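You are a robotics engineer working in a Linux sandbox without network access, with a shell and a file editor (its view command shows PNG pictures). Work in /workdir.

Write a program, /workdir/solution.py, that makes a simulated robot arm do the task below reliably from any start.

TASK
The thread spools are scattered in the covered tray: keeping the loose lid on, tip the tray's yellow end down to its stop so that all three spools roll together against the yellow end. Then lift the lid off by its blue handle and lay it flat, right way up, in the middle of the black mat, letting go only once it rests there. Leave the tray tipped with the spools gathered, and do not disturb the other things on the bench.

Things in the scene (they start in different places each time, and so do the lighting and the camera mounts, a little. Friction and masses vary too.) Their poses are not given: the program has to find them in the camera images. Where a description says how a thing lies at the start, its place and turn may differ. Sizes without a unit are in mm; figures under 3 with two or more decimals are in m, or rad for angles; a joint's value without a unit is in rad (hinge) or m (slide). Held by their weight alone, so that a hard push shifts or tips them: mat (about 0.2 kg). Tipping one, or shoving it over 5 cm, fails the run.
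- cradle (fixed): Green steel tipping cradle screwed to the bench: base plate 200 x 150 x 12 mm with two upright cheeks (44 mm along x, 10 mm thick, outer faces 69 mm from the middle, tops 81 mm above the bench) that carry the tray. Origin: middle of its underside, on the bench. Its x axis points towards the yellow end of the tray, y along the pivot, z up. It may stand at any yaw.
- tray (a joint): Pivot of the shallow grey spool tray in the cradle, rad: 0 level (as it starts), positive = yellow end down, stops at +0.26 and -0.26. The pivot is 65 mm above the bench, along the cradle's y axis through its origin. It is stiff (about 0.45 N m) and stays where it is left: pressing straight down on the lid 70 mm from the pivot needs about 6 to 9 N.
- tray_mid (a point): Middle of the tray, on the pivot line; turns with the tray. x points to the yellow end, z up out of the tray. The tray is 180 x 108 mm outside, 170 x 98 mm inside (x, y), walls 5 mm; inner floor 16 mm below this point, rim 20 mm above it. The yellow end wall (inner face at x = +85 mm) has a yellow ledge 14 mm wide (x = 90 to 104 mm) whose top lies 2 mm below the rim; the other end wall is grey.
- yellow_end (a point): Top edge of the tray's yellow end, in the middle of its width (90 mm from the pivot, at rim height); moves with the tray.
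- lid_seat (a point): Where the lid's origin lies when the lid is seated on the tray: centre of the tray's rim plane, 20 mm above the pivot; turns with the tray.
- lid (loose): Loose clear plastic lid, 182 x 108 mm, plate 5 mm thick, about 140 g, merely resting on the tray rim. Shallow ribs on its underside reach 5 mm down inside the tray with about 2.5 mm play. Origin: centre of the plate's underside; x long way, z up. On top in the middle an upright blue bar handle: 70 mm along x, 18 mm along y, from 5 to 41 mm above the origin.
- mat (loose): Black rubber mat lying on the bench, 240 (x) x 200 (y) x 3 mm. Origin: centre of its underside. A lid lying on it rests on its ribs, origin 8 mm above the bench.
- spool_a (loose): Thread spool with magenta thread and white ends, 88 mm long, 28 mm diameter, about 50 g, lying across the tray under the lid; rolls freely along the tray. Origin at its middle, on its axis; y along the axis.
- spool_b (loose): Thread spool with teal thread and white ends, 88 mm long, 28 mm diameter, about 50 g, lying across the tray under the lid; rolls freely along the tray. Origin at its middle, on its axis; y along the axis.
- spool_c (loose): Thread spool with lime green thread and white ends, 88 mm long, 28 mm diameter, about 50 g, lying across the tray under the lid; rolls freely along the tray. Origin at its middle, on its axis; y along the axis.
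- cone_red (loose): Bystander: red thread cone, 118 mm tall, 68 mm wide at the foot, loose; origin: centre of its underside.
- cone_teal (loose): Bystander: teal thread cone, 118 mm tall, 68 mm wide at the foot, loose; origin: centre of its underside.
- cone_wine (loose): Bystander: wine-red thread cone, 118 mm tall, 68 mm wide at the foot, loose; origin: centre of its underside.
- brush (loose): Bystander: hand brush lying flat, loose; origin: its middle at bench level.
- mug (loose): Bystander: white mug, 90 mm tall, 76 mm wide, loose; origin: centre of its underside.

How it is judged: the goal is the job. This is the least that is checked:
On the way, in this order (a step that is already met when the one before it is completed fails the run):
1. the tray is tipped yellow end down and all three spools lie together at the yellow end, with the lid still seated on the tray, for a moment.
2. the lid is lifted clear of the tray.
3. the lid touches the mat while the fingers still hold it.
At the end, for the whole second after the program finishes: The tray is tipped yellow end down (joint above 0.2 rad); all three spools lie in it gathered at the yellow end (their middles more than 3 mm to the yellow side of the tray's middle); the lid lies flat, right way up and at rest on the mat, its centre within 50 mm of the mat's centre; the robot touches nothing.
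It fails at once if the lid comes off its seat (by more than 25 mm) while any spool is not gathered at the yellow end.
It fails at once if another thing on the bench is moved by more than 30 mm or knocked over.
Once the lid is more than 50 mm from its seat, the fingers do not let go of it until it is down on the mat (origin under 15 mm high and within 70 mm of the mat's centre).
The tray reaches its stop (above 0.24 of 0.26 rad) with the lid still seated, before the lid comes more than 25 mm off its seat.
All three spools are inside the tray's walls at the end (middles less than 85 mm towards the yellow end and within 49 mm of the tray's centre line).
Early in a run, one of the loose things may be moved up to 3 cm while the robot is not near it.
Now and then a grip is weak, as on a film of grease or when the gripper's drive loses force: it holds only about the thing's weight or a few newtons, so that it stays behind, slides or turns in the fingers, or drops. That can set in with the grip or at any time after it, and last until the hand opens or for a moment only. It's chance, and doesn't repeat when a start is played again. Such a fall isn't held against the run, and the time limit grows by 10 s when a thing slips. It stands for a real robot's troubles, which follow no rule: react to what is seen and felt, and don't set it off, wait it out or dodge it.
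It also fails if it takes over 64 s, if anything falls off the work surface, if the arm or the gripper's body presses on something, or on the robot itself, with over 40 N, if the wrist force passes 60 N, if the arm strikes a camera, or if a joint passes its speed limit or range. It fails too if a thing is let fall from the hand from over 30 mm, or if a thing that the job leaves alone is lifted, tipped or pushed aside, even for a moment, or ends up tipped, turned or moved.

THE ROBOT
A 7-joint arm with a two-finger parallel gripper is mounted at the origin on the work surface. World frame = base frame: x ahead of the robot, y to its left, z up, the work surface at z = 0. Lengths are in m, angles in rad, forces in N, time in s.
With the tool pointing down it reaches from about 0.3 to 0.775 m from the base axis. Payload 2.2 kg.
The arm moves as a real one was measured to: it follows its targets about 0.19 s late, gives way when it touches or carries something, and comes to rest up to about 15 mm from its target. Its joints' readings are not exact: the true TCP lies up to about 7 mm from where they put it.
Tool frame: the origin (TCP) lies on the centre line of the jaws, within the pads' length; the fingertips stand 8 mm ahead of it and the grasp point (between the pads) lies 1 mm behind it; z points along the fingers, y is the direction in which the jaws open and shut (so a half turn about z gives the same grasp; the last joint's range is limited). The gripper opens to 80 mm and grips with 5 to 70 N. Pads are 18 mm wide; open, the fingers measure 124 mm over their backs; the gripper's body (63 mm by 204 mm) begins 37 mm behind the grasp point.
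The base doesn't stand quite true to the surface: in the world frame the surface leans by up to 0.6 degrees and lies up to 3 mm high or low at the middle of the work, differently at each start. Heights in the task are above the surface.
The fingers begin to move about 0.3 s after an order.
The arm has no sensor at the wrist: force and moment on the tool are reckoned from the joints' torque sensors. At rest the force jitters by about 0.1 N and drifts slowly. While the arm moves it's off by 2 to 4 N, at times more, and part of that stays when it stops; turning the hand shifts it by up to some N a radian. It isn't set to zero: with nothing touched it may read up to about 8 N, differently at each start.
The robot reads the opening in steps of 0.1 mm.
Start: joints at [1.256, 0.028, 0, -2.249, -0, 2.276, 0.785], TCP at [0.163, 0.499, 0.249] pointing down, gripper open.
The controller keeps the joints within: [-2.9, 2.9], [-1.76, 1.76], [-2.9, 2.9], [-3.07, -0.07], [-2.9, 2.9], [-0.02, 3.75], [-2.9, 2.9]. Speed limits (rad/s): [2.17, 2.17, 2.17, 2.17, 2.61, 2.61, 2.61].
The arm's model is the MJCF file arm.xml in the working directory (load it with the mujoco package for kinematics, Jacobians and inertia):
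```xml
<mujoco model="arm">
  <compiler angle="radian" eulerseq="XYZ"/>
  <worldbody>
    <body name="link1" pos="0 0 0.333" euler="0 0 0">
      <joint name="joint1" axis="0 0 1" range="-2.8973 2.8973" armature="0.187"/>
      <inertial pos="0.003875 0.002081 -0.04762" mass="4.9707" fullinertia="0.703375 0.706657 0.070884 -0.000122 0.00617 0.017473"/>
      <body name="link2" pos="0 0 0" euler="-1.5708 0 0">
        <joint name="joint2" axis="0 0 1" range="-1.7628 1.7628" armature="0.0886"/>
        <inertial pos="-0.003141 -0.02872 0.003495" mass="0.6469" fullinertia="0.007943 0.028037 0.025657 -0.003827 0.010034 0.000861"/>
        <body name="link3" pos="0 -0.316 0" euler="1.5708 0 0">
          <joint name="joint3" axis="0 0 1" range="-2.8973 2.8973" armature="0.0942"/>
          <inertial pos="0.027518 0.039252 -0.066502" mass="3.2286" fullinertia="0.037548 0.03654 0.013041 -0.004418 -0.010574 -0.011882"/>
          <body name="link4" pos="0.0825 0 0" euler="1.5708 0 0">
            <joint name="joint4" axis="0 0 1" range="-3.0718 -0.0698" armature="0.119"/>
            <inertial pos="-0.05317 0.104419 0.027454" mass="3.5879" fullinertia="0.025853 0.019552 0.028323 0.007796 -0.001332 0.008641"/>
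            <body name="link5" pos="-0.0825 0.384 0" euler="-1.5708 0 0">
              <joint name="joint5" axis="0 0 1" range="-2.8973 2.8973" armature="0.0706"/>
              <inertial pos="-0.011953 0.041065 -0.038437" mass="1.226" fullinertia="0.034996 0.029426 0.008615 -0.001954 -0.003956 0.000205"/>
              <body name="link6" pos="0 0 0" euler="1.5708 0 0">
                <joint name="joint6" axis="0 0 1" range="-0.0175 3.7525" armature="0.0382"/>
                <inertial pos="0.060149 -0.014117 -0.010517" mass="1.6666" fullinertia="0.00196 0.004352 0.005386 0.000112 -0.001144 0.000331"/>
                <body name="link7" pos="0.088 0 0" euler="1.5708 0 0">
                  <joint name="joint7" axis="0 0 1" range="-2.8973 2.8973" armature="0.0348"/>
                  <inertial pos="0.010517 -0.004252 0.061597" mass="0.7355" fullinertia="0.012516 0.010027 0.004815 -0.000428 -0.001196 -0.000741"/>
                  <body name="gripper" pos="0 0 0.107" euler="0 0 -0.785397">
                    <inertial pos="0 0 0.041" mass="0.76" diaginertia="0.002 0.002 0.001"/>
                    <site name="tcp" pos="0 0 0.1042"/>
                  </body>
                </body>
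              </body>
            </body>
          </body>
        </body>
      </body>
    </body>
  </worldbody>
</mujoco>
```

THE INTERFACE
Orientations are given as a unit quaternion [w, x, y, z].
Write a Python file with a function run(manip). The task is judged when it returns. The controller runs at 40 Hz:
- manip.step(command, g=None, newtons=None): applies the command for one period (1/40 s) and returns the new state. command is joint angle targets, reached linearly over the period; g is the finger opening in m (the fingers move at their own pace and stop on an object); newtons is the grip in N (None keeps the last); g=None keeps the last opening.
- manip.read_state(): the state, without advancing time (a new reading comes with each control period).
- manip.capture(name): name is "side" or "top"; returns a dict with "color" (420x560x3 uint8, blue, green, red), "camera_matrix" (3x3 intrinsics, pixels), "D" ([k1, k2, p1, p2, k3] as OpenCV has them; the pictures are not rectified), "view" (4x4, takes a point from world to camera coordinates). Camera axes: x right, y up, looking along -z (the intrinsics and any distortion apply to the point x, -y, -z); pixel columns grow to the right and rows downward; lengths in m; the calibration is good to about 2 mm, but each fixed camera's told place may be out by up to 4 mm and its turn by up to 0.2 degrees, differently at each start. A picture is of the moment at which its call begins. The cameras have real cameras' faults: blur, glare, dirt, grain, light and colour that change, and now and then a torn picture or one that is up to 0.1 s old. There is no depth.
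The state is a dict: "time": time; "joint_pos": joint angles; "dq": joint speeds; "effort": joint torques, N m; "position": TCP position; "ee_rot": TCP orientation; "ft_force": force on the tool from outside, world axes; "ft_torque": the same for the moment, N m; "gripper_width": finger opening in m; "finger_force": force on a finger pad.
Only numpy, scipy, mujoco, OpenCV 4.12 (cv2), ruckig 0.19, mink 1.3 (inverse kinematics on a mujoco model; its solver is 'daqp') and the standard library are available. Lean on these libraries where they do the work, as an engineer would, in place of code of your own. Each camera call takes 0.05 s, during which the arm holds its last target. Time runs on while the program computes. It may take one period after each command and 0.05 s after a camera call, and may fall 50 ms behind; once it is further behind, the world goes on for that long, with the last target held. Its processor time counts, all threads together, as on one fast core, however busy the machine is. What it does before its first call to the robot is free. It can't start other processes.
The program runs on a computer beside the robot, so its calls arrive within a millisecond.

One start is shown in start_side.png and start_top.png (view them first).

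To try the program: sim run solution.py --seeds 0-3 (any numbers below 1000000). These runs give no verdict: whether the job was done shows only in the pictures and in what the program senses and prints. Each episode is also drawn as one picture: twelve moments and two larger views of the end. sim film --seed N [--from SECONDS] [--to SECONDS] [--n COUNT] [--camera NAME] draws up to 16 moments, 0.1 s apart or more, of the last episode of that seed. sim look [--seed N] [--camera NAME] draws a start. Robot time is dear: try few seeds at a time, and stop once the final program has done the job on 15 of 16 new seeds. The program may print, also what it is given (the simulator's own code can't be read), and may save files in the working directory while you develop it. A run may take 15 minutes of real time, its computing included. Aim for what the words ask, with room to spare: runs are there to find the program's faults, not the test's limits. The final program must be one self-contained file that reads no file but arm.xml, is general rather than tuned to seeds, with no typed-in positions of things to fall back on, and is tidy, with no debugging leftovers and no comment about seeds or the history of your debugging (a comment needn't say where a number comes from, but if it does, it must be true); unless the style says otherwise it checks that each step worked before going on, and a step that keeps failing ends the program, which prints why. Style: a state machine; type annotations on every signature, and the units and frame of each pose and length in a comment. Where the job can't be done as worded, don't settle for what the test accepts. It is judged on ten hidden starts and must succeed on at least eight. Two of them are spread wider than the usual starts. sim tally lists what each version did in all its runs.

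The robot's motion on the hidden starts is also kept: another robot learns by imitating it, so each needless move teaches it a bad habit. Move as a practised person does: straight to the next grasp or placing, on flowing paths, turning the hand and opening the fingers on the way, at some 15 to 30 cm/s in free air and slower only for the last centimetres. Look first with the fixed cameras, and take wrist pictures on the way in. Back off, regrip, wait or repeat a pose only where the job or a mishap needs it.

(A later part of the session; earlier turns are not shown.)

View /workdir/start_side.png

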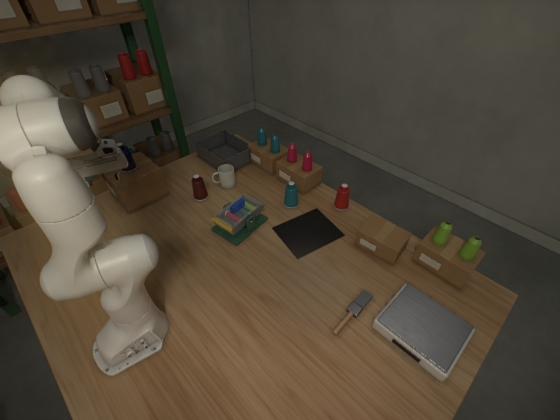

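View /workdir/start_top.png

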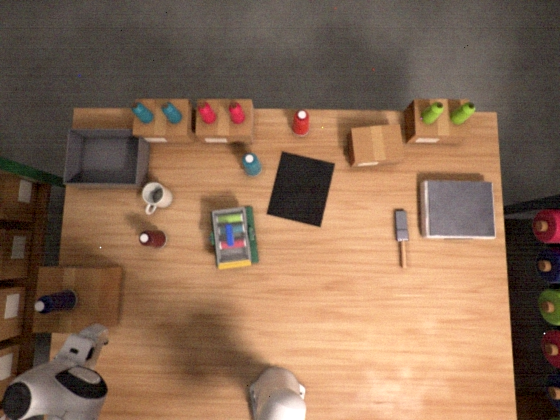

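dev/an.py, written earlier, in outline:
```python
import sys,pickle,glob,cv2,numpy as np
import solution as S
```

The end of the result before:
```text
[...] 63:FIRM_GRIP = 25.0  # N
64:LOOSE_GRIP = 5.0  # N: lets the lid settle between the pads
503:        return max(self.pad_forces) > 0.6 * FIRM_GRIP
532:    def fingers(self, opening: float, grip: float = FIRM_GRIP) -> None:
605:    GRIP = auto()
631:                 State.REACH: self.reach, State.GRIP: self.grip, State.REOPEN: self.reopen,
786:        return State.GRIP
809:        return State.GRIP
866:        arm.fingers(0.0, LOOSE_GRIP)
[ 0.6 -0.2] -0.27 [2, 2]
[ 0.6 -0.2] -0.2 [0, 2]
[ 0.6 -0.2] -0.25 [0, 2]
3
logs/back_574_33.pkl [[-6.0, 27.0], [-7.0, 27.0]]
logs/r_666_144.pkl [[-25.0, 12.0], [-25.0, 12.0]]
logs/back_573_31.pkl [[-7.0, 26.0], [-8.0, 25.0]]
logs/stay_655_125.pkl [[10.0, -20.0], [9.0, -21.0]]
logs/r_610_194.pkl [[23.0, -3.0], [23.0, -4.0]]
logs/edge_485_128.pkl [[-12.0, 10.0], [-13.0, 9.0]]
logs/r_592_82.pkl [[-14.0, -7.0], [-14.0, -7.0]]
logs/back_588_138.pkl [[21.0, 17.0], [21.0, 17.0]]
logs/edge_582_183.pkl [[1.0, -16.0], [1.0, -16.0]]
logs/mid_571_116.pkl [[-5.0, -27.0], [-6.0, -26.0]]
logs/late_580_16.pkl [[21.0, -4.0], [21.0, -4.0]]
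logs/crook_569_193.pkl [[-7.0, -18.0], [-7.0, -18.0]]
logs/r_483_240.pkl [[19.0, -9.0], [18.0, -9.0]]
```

```bash
cd /workdir; cat > dev/ms.py <<'E'
from an import *
far=np.array([[0,0,-5,.01]])
D=[pickle.load(open(f,'rb')) for f in sorted(glob.glob('data/g_*.pkl'))]
vs=[]
for f in glob.glob('logs/[remlsbc]*.pkl'):
    d=pickle.load(open(f,'rb')); vs.append((views(d['looks'][0])[0],d['mat']))
for f in sorted(glob.glob('looks/top_*.png')):
    c=dict(D[5]['caps'][0]); c['color']=cv2.imread(f); v=S.View('top',[c],np.zeros(3),far); vs.append((v,S.find_mat([v])))
t=[]
for v,m in vs:
    y,x=np.meshgrid(np.arange(.22,-.22,-.002),np.arange(.22,-.22,-.002))
    im=np.clip(v.sample(v.colour,S.transform(m,np.dstack([x,y,0*x+.1])))*200,0,255).astype(np.uint8)
    cv2.rectangle(im,(110-51,110-16),(110+51,110+16),(0,0,255)); t.append(im)
t+=[0*im]*(-len(t)%9)
cv2.imwrite('pics/z.png',np.vstack([np.hstack(t[i:i+9]) for i in range(0,len(t),9)]))
E
python dev/ms.py
```

View /workdir/pics/z.png

```bash
cd /workdir; sed -n 455,935p solution.py; awk 'length>120' solution.py | wc -l
```

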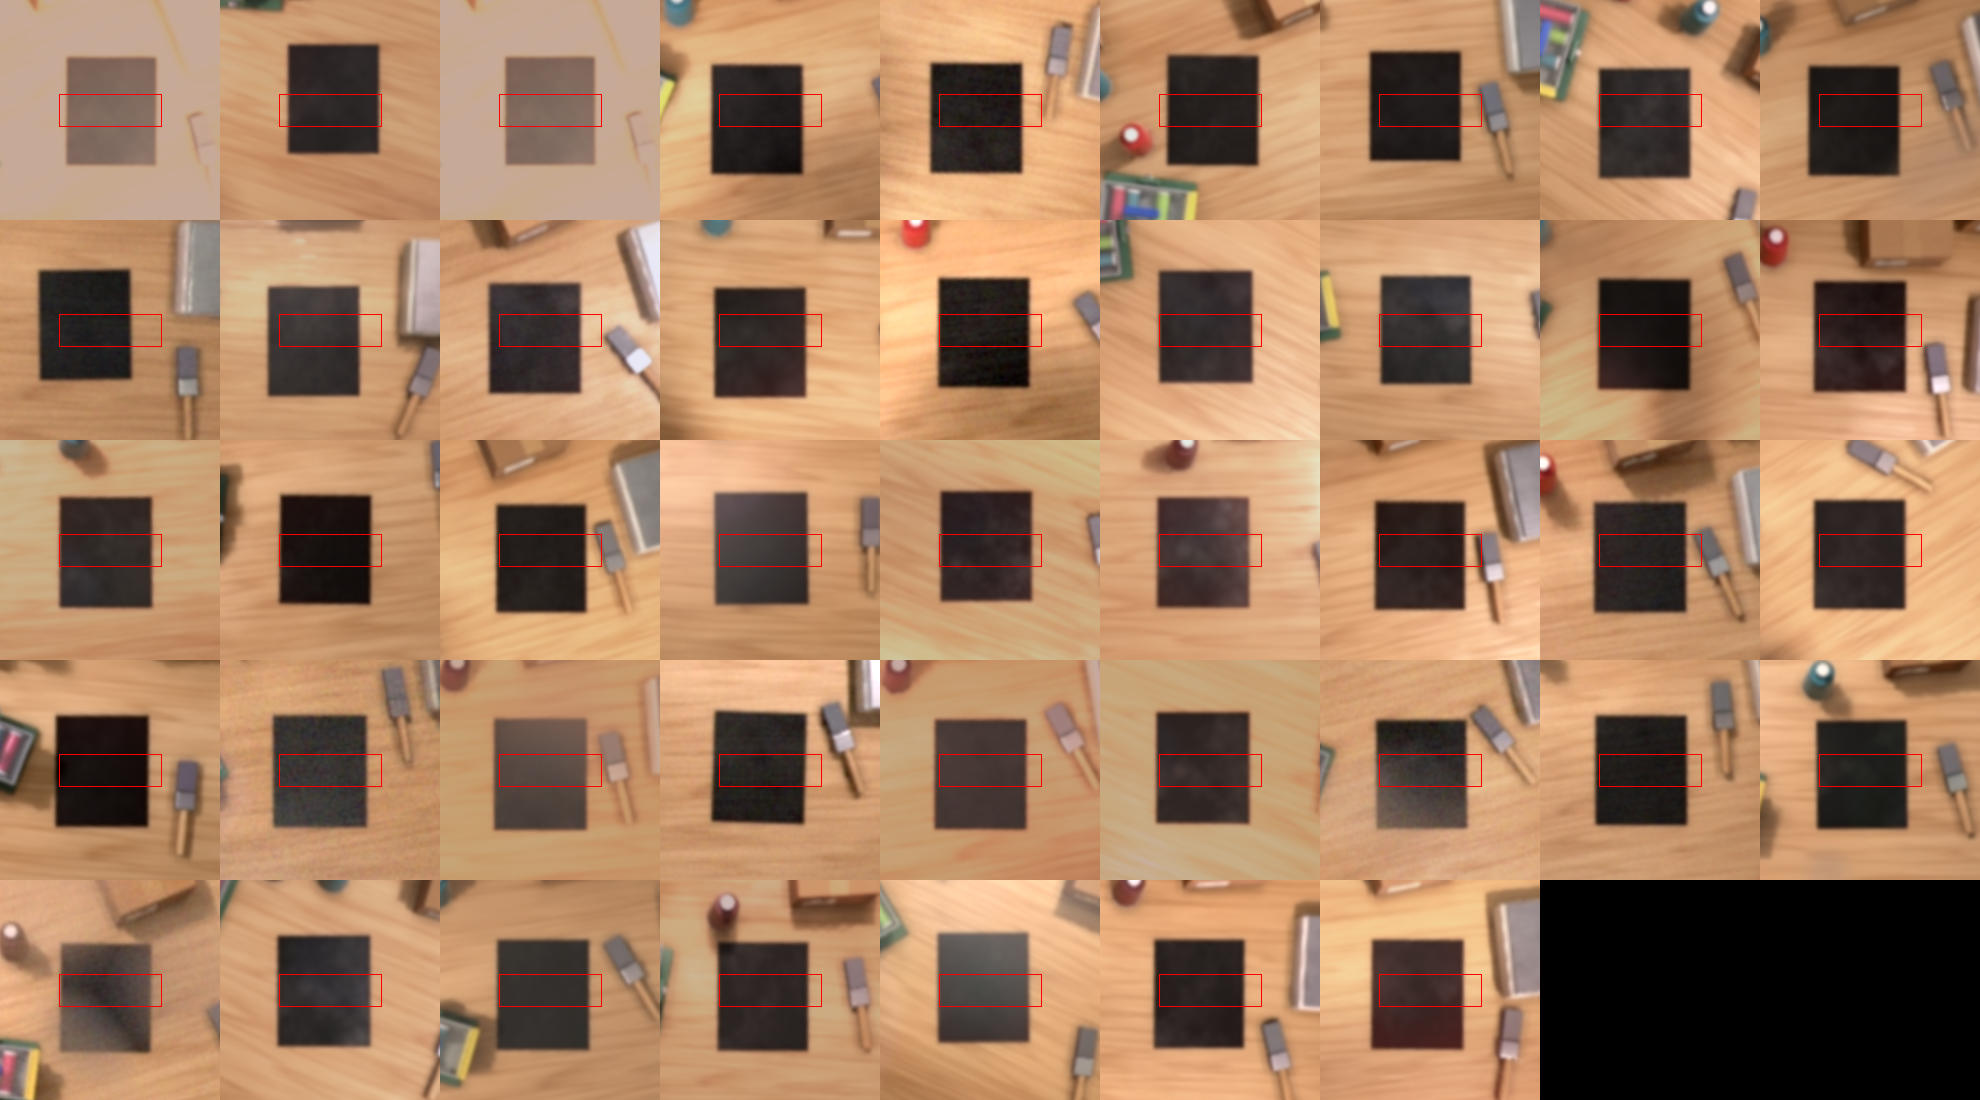

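```text

    def __init__(self, manip: Any) -> None:
        self.manip = manip
        self.model = mujoco.MjModel.from_xml_path("arm.xml")
        self.data = mujoco.MjData(self.model)
        self.configuration = mink.Configuration(self.model)
        self.hand_task = mink.FrameTask("tcp", "site", position_cost=1.0, orientation_cost=0.3)
        self.elbow_task = mink.PostureTask(self.model, cost=[0, 0, 0.01, 0, 0, 0, 0])
        self.elbow_task.set_target(np.zeros(7))
        self.limits = [mink.ConfigurationLimit(self.model, min_distance_from_limits=0.05),
                       mink.VelocityLimit(self.model, {f"joint{i}": 1.8 for i in range(1, 8)})]  # rad/s
        self.state = manip.read_state()
        self.configuration.update(np.array(self.state["joint_pos"]))
        x_axis = Rotation.from_quat(self.state["ee_rot"], scalar_first=True).apply([1, 0, 0])
        self.pose = np.array([*self.position, np.arctan2(x_axis[1], x_axis[0]), 0.0])  # wanted hand pose, world
        self.trim = np.array([0.0, 0.0, 0.002])  # m, world, added to the wanted position
        self.airborne = True  # no contact is near, so that sag and the force reading's zero can be learnt
        self.poses = deque([self.pose] * (LAG_STEPS + 1), maxlen=LAG_STEPS + 1)
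        self.heights = deque([self.position[2]], maxlen=7)  # m, world z of the TCP
        self.forces = deque([self.state["ft_force"][2]], maxlen=3)  # N, world z, on the tool
        self.free_forces = deque(self.forces, maxlen=16)  # N, world z, while touching nothing
        self.pad_forces = deque([0.0], maxlen=3)  # N
        self.opening: float | None = None  # m
        self.grip: float | None = None  # N

    @property
    def position(self) -> Array:
        """Measured TCP position (m, world)."""
        return np.array(self.state["position"])

    @property
    def push(self) -> float:
        """How hard the hand keeps pressing down (N); the spike of a knock does not count."""
        return float(min(self.forces) - np.median(self.free_forces))

    @property
    def stalled(self) -> bool:
        """Whether the hand has stopped sinking."""
        return self.heights[0] - self.heights[-1] < 0.001

    @property
    def holding(self) -> bool:
        """Whether the closed fingers still have something between them."""
        return self.state["gripper_width"] > 0.6 * HANDLE_WIDTH

    @property
    def firm(self) -> bool:
        """Whether the pads have lately pressed with about the force that a firm grip asks for."""
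        return max(self.pad_forces) > 0.6 * FIRM_GRIP

    def spheres(self) -> Array:
        """Spheres [x, y, z, radius] (m, world) that cover the arm as it stands."""
        self.data.qpos[:] = self.state["joint_pos"]
        mujoco.mj_kinematics(self.model, self.data)
        finger = self.state["gripper_width"] / 2 + 0.01  # m, tool frame y
        fingers = [("gripper", (0, y, 0.07), (0, y, 0.102), 0.013) for y in (-finger, finger)]
        spheres = []
        for name, first, last, radius in ARM_CAPSULES + fingers:
            body = self.data.body(name)
            centres = np.linspace(first, last, 6) @ body.xmat.reshape(3, 3).T + body.xpos
            spheres.append(np.c_[centres, np.full(6, radius)])
        return np.vstack(spheres)

    def solve(self, configuration: mink.Configuration, pose: Array, period: float) -> None:
        """Move a configuration towards a hand pose (world) as far as it gets in a period (s)."""
        self.hand_task.set_target(mink.SE3.from_matrix(frame(pose[:3], pose[3], pose[4], np.pi)))
        speeds = mink.solve_ik(configuration, [self.hand_task, self.elbow_task], period, "daqp", 1e-5,
                               limits=self.limits)
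        configuration.integrate_inplace(speeds, period)

    def reaches(self, pose: Array) -> bool:
        """Whether the arm gets to a hand pose (world) with its elbow still bent."""
        trial = mink.Configuration(self.model, self.configuration.q)
        for _ in range(20):
            self.solve(trial, pose, 0.2)
        return bool(np.linalg.norm(self.hand_task.compute_error(trial)) < 0.003 and trial.q[3] < -0.75)

    def fingers(self, opening: float, grip: float = FIRM_GRIP) -> None:
        """Order an opening (m) and a grip (N), from the next period on."""
        self.opening, self.grip = opening, grip

    def step(self, pose: Array) -> None:
        """Head for a hand pose (world) for one period."""
        self.pose = pose
        self.poses.append(pose)
        self.solve(self.configuration, pose + [*self.trim, 0, 0], PERIOD)
        self.state = self.manip.step(self.configuration.q, g=self.opening, newtons=self.grip)
        self.heights.append(self.position[2])
        self.forces.append(self.state["ft_force"][2])
        self.pad_forces.append(self.state["finger_force"])
        if self.airborne:
            self.free_forces.append(self.forces[-1])
        if self.airborne or (not self.stalled and self.push < REST_FORCE / 2):
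            error = (self.poses[0][:3] - self.position) * [1, 1, self.airborne]  # m, world
            speed = np.linalg.norm((self.poses[1] - self.poses[0])[:3]) / PERIOD  # m/s
            gain = 3.0 / (1 + (speed / 0.08) ** 2)  # 1/s: at speed the error is lag rather than sag
            self.trim = np.clip(self.trim + gain * PERIOD * error, -0.015, 0.015)

    def move(self, legs: Sequence[Leg], until: Callable[[], bool] | None = None, settle: float = 0.0) -> bool:
        """Follow the legs and hold their end for a time (s); True if the condition cut this short."""
        for pose in itertools.chain(blend(self.pose, legs), [legs[-1].goal] * round(settle / PERIOD)):
            self.step(pose)
            if until is not None and until():
                return True
        return False

    def hold(self, seconds: float, until: Callable[[], bool] | None = None) -> bool:
        """Keep the wanted pose for a time (s); True if the condition cut this short."""
        return self.move([Leg(self.pose)], until, seconds)

    def open(self) -> bool:
        """Open the fingers where the hand is, until they are off the handle; False if they stay shut."""
        def off_handle() -> bool:
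            return self.state["gripper_width"] > HANDLE_WIDTH + 0.004

        self.opening = OPENING
        return self.hold(1.0, off_handle)

    def brake(self) -> None:
        """Come to rest from a move that was cut short."""
        stride = self.poses[-1] - self.poses[-2]
        for share in np.linspace(1, 0, 9)[1:]:
            self.step(self.pose + share * stride)

    def ease(self) -> None:
        """Stop pressing down, without moving."""
        self.move([Leg(np.array([*self.pose[:2], self.position[2], *self.pose[3:]]))])

    def raised(self, height: float) -> Array:
        """The wanted hand pose, moved straight up to at least a world height (m)."""
        return np.array([*self.pose[:2], max(self.pose[2], height), *self.pose[3:]])

    def hand_yaws(self, yaw: float, position: Vector) -> list[float]:
        """The hand yaws (rad) along a line of this yaw that the last joint allows at a world position (m)."""
        centre = np.arctan2(position[1], position[0]) + np.pi / 4  # rad, hand yaw with the last joint at zero
        return [turn for turn in yaw + np.pi * np.arange(-3, 4) if abs(turn - centre) < 2.5]


def hand_pose(thing: Array, point: Vector, yaw: float, lean: float) -> Array:
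    """The hand pose (world) at a point (m) of a thing's frame, leaning (rad) towards the thing's +x."""
    return np.array([*transform(thing, point), yaw, lean * np.sign(np.cos(yaw - heading(thing)))])


# ================================ The job ================================

class State(Enum):
    SURVEY = auto()
    TIP = auto()
    CHECK_TRAY = auto()
    REACH = auto()
    GRIP = auto()
    REOPEN = auto()
    CARRY = auto()
    RELEASE = auto()
    FIND_LID = auto()
    VERIFY = auto()
    DONE = auto()


class Job:
    """The state machine: each state's method does its step, checks it and returns the next state."""

    def __init__(self, manip: Any) -> None:
        self.manip = manip
        self.arm = Arm(manip)
        self.shifts = {name: np.zeros(3) for name in CAMERA_WEIGHT}  # m, world: each camera's error
        self.cradle = self.mat = np.eye(4)  # frames
        self.lid = np.eye(4)  # frame: where the lid was last known to be
        self.covered = True  # the lid is seated on the tray
        self.felt_stop = False  # the last press tipped the tray all the way to a hard stop
        self.jolted = False  # a falling lid may have knocked the tray back
        self.height_error = 0.0  # m: how much higher the arm feels things than the cameras see them
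        self.trouble = ""

    def run(self) -> None:
        steps = {State.SURVEY: self.survey, State.TIP: self.tip, State.CHECK_TRAY: self.check_tray,
                 State.REACH: self.reach, State.GRIP: self.grip, State.REOPEN: self.reopen,
                 State.CARRY: self.carry, State.RELEASE: self.release, State.FIND_LID: self.find_lid,
                 State.VERIFY: self.verify}
        state, tries = State.SURVEY, Counter()
        while state is not State.DONE:
            tries[state] += 1
            if tries[state] > MAX_TRIES:
                raise Failure(f"{state.name} was tried {MAX_TRIES} times; last trouble: {self.trouble}")
            state = steps[state]()

    def retry(self, state: State, trouble: str) -> State:
        """Report a failed check and name the state that deals with it."""
        self.trouble = trouble
        print(f"{self.arm.state['time']:.1f} s: {trouble}; going to {state.name}")
        return state

    def look(self, count: int = 1) -> list[View]:
        """The top and side views, each the median of a number of pictures."""
        shots = [{name: self.manip.capture(name) for name in CAMERA_WEIGHT} for _ in range(count)]
        spheres = self.arm.spheres()
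        return [View(name, [shot[name] for shot in shots], self.shifts[name], spheres) for name in CAMERA_WEIGHT]

    def track_mat(self, views: list[View]) -> None:
        """Follow the mat if it has been moved a little."""
        mat = find_mat(views)
        if mat is not None and np.linalg.norm(mat[:2, 3] - self.mat[:2, 3]) < 0.06:
            self.mat = mat

    def choose_yaw(self, thing: Array) -> float:
        """The hand yaw (rad) along a thing that needs the least turning, from here to it and on to the mat."""
        pairs = itertools.product(self.arm.hand_yaws(heading(thing), thing[:3, 3]),
                                  self.arm.hand_yaws(heading(self.mat), self.mat[:3, 3]))
        return min((abs(here - self.arm.pose[3]) + abs(there - here), here) for here, there in pairs)[1]

    def legs_over(self, goal: Array) -> list[Leg]:
        """Legs that bring the hand over a hand pose (world), clear of everything on the bench."""
        if np.linalg.norm(goal[:2] - self.arm.pose[:2]) < 0.015 and abs(goal[3] - self.arm.pose[3]) < 0.1:
            return []
        return [Leg(self.arm.raised(TRAVEL_HEIGHT)), Leg(np.array([*goal[:2], TRAVEL_HEIGHT, *goal[3:]]), overlap=0.35)]

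    def step_aside(self, point: Array) -> None:
        """Swing the hand back and to the left of a world point (m), so that both cameras see it."""
        bearing = np.arctan2(point[1], point[0]) + 0.6  # rad, world
        aside = np.array([0.37 * np.cos(bearing), 0.37 * np.sin(bearing), 0.23, self.arm.pose[3], 0.0])
        self.arm.move([Leg(self.arm.raised(TRAVEL_HEIGHT)), Leg(aside, overlap=0.35)], settle=0.2)
        self.arm.airborne = True

    def survey(self) -> State:
        """Find the cradle and the mat with both cameras."""
        top, side = self.look(3)
        guess = spot_cradle([top, side])  # m, m, rad; world
        # Glare can bleach the yellow end, so the cradle is tried both ways round.
        ways = [[fit_cradle(view, guess + (0, 0, turn)) for view in (top, side)] for turn in (0.0, np.pi)]
        (top_fit, top_match), (side_fit, side_match) = ways[np.argmax([sum(match for _, match in way) for way in ways])]
        mat = find_mat([top, side])
        if mat is None:
            return self.retry(State.SURVEY, "the mat is not seen")
        if max(top_match, side_match) < 0.18:
            return self.retry(State.SURVEY, "the cradle is not seen")
        weights = np.array([CAMERA_WEIGHT["top"] * top_match ** 2, CAMERA_WEIGHT["side"] * side_match ** 2])
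        if np.all(np.abs(side_fit - top_fit) < (0.02, 0.02, 0.05)):
            x, y, yaw = np.average([top_fit, side_fit], axis=0, weights=weights)
            self.shifts = {"top": np.r_[top_fit[:2] - (x, y), 0], "side": np.r_[side_fit[:2] - (x, y), 0]}
        else:
            x, y, yaw = (top_fit, side_fit)[weights.argmax()]
        self.cradle, self.mat = frame((x, y, 0), yaw), mat
        return State.TIP

    def tip(self) -> State:
        """Press the yellow end down with the fingertips until the tray stands against its stop."""
        arm = self.arm
        level, tipped = tray_frame(self.cradle, 0.0), tray_frame(self.cradle, STOP_TILT)
        yaw = self.choose_yaw(self.cradle)
        # Tray frame x and z (m) of the spot to press, and the lean (rad) that keeps the hand off the handle.
        spots = [(0.065, LID_TOP, 0.15), (0.055, LID_TOP, 0.06)] if self.covered else [(*LEDGE, 0.0)]
        for lever, surface, lean in spots:
            stop = hand_pose(tipped, (lever, 0, surface + FINGERTIP), yaw, lean)
            if arm.reaches(stop):
                break
        else:
            raise Failure("the tray's yellow end is out of reach")
        touch_height = transform(level, (lever, 0, surface + FINGERTIP))[2]  # m, world z
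        above = np.array([*stop[:2], touch_height + 0.018, *stop[3:]])
        contact_height = -np.inf  # m, world z of the TCP at the first touch

        def at_stop() -> bool:
            nonlocal contact_height
            if arm.airborne and arm.position[2] < touch_height + 0.012:
                arm.airborne = False
            if not arm.airborne and (arm.state["finger_force"] > 1.0 or arm.push > REST_FORCE):
                contact_height = max(contact_height, arm.position[2])
            self.felt_stop = contact_height - arm.position[2] > 0.7 * STOP_TILT * lever
            return arm.stalled and arm.push > (STOP_FORCE if self.felt_stop or not self.covered else MAX_FORCE)

        arm.fingers(OPENING if self.covered else 0.0)
        arm.airborne = True
        if not arm.move([*self.legs_over(above), Leg(above, overlap=0.6),
                         Leg(stop - [0, 0, 0.075, 0, 0], TOUCH_SPEED, 0.25)], at_stop):
            self.felt_stop = False
        felt = transform(np.linalg.inv(tipped), arm.position)[2] - surface - FINGERTIP  # m, tray frame z
        self.felt_stop &= abs(felt) < 0.014
        self.height_error = float(np.clip(felt, -0.01, 0.01))
        if self.covered:
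            arm.ease()  # the spools roll meanwhile
            return State.CHECK_TRAY
        arm.move([Leg(arm.raised(TRAVEL_HEIGHT))], settle=0.2)
        self.jolted = False
        return State.VERIFY

    def check_tray(self) -> State:
        """With the lid still on, make sure that the tray is at its stop and the spools have rolled down."""
        arm = self.arm
        for count in (1, 1, 3):
            views = self.look(count)
            gathered = spools_gathered(views, self.cradle, True)
            if gathered is not False:
                break
        self.track_mat(views)
        if not (gathered and self.felt_stop):
            self.step_aside(self.cradle[:3, 3])
            views = self.look(3)
            if not (self.felt_stop or seen_tipped(views[1], self.cradle, True)):
                return self.retry(State.TIP, "the tray is not at its stop")
            if not spools_gathered(views, self.cradle, True):
                return self.retry(State.TIP, "the spools have not all rolled down")
        self.lid = seat_frame(self.cradle, STOP_TILT) @ frame((0, 0, self.height_error))
        return State.REACH

    def reach(self) -> State:
        """Bring the open fingers around the handle, square to the lid."""
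        arm, lid = self.arm, self.lid
        on_lid = not arm.airborne
        yaw = arm.pose[3] if on_lid else self.choose_yaw(lid)
        lean = -np.arcsin(lid[2, 0])
        goal = hand_pose(lid, (0, 0, GRASP_HEIGHT), yaw, lean)
        arm.fingers(OPENING)
        if on_lid:  # the fingers already straddle the handle's line: rise off the lid and glide along it
            lever = transform(np.linalg.inv(lid), arm.position)[0]  # m, lid frame x

            def off_lid() -> bool:
                arm.airborne |= transform(np.linalg.inv(lid), arm.poses[0][:3])[2] > GRASP_HEIGHT
                return False

            arm.move([Leg(hand_pose(lid, (lever, 0, GRASP_HEIGHT + 0.008), yaw, lean)), Leg(goal, overlap=0.25)], off_lid)
        else:
            def blocked() -> bool:
                arm.airborne &= arm.position[2] > goal[2] + 0.03
                return arm.stalled and arm.push > REST_FORCE

            above = hand_pose(lid, (0, 0, GRASP_HEIGHT + 0.035), yaw, lean)
            if arm.move([*self.legs_over(above), Leg(above, overlap=0.6), Leg(goal, 0.08, 0.3)], blocked, 0.15):
                short = arm.position[2] - goal[2]  # m
                arm.move([Leg(arm.raised(arm.position[2] + 0.003))])
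                if short > 0.016:
                    return self.retry(State.FIND_LID, "the hand met something on its way to the handle")
        return State.GRIP

    def grip(self) -> State:
        """Close on the handle, with a last look at the mat while the fingers travel."""
        arm = self.arm

        def closed() -> bool:
            return not arm.holding or (arm.firm and arm.state["gripper_width"] < HANDLE_WIDTH + 0.003)

        arm.fingers(0.0)
        arm.hold(0.35)
        arm.airborne = False
        self.track_mat(self.look())
        if not arm.hold(0.8, closed):
            return self.retry(State.REOPEN, "the grip on the handle is not firm")
        if not arm.holding:
            return self.retry(State.FIND_LID, "the fingers closed on nothing")
        return State.CARRY

    def reopen(self) -> State:
        """Open the fingers around the resting lid's handle, for a fresh grip."""
        if not self.arm.open():
            return self.retry(State.REOPEN, "the fingers did not open")
        return State.GRIP

    def carry(self) -> State:
        """Lift the lid off, level it, square it to the mat and lower it until the mat bears it."""
        arm = self.arm
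        yaws = np.array(arm.hand_yaws(heading(self.mat), self.mat[:3, 3]))
        yaw = yaws[np.abs(yaws - arm.pose[3]).argmin()]
        held_at = transform(np.linalg.inv(self.lid), arm.position)[2]  # m, lid frame z of the TCP
        rest = hand_pose(self.mat, (0, 0, LID_REST + held_at + self.height_error), yaw, 0.0)
        on_mat = np.linalg.norm(self.lid[:3, 3] - self.mat[:3, 3]) < 0.05
        height = rest[2] + 0.025 if on_mat else TRAVEL_HEIGHT  # m, world z
        off_seat = arm.pose + [*0.02 * self.lid[:3, 2], 0, 0]
        legs = [Leg(off_seat, 0.12),
                Leg(np.array([*off_seat[:2], height, off_seat[3], 0.0]), overlap=0.3),
                Leg(np.array([*rest[:2], height, yaw, 0.0]), overlap=0.35),
                Leg(rest + [0, 0, 0.022, 0, 0], overlap=0.0 if on_mat else 0.7),
                Leg(rest - [0, 0, 0.04, 0, 0], TOUCH_SPEED, 0.25)]
        start, start_pose = arm.position, arm.pose  # m, world; hand pose, world

        def weak_at_start() -> bool:
            return not arm.firm and np.linalg.norm(arm.position - start) < 0.003

        def down_or_lost() -> bool:
            sinking = arm.poses[-1][2] < arm.poses[0][2]
            arm.airborne = (np.linalg.norm(arm.position - start) > 0.012
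                            and not (sinking and arm.position[2] < rest[2] + 0.035))
            return not arm.holding or weak_at_start() or (sinking and arm.stalled and arm.push > REST_FORCE)

        self.covered = False
        arm.fingers(0.0)
        borne = arm.move(legs, down_or_lost)
        if arm.holding and weak_at_start():
            arm.move([Leg(start_pose)])
            return self.retry(State.REOPEN, "the grip went weak before the lid was lifted")
        early = arm.position[2] - rest[2]  # m
        if borne and arm.holding and 0.007 < early < 0.05:
            borne = self.settle_lid(rest)
        if not arm.holding:
            self.lid = frame(arm.position, arm.pose[3])
            arm.brake()
            return self.retry(State.FIND_LID, "the lid slipped out of the fingers")
        if not borne or arm.position[2] - rest[2] > 0.026:
            arm.pose = np.array([*arm.position, *arm.pose[3:]])
            self.lid = frame(arm.position - [0, 0, GRASP_HEIGHT], arm.pose[3])
            return self.retry(State.CARRY, "the lid did not come to rest on the mat")
        return State.RELEASE

    def settle_lid(self, rest: Array) -> bool:
        """Ease the grip so that a lid that has slid or turned in it goes flat; rest is the hand pose (world) due."""
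        arm = self.arm

        def flat() -> bool:
            return not arm.holding or arm.position[2] < rest[2] + 0.004

        def flat_or_firm() -> bool:
            return flat() or (arm.stalled and arm.push > STOP_FORCE)

        arm.fingers(0.0, LOOSE_GRIP)
        return arm.hold(0.35, flat) or arm.move([Leg(rest - [0, 0, 0.04, 0, 0], TOUCH_SPEED)], flat_or_firm)

    def release(self) -> State:
        """Stop pressing, open the fingers and rise clear of the handle."""
        arm = self.arm
        self.lid = frame((*arm.position[:2], LID_REST), arm.pose[3])
        arm.opening = OPENING  # the fingers start about when the pressing has stopped
        arm.ease()
        if not arm.open():
            return self.retry(State.RELEASE, "the fingers did not open")
        arm.move([Leg(arm.raised(0.13))], settle=0.2)
        return State.VERIFY

    def find_lid(self) -> State:
        """Open the hand and see where the lid lies: still on its seat, or wherever it fell."""
        arm = self.arm
        arm.open()
        arm.airborne = True
        self.covered = lid_seated(self.look(), self.cradle)
        if not self.covered:
            self.jolted |= np.linalg.norm(self.lid[:2, 3] - self.cradle[:2, 3]) < 0.2
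            self.step_aside(self.lid[:3, 3])
            views = self.look(3)
            self.track_mat(views)
            self.covered = lid_seated(views, self.cradle)
        lid = seat_frame(self.cradle, STOP_TILT) if self.covered else search_lid(views, self.cradle, self.lid[:3, 3])
        if lid is None:
            return self.retry(State.FIND_LID, "the lid is not seen")
        self.lid = lid @ frame((0, 0, self.height_error))
        return State.REACH

    def verify(self) -> State:
        """See that the lid lies in the middle of the mat and that the tray is as it should be left."""
        placed = False
        for count, aside in ((1, False), (3, False), (3, True)):
            if aside:
                self.step_aside((self.cradle if placed else self.lid)[:3, 3])
            views = self.look(count)
            lid, match = fit_lid(views, (*self.lid[:3, 3], heading(self.lid), 0.0), (0.02, 0.02, 0.002, 0.1, 0.02))
            placed = match > 0.5 and np.linalg.norm(lid[:2, 3] - self.mat[:2, 3]) < 0.035
            tipped = not self.jolted or seen_tipped(views[1], self.cradle, False)
            if placed and tipped and spools_gathered(views, self.cradle, False) is not False:
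                return State.DONE
        if not placed:
            return self.retry(State.FIND_LID, "the lid is not in the middle of the mat")
        return self.retry(State.TIP, "the tray or the spools have moved back")


def run(manip: Any) -> None:
    """Do the job, or print why it was given up."""
    cv2.setNumThreads(1)
    try:
        Job(manip).run()
        print("Done: the tray is tipped, the spools are gathered and the lid lies on the mat.")
    except Failure as failure:
        print(f"Gave up: {failure}")
1
```

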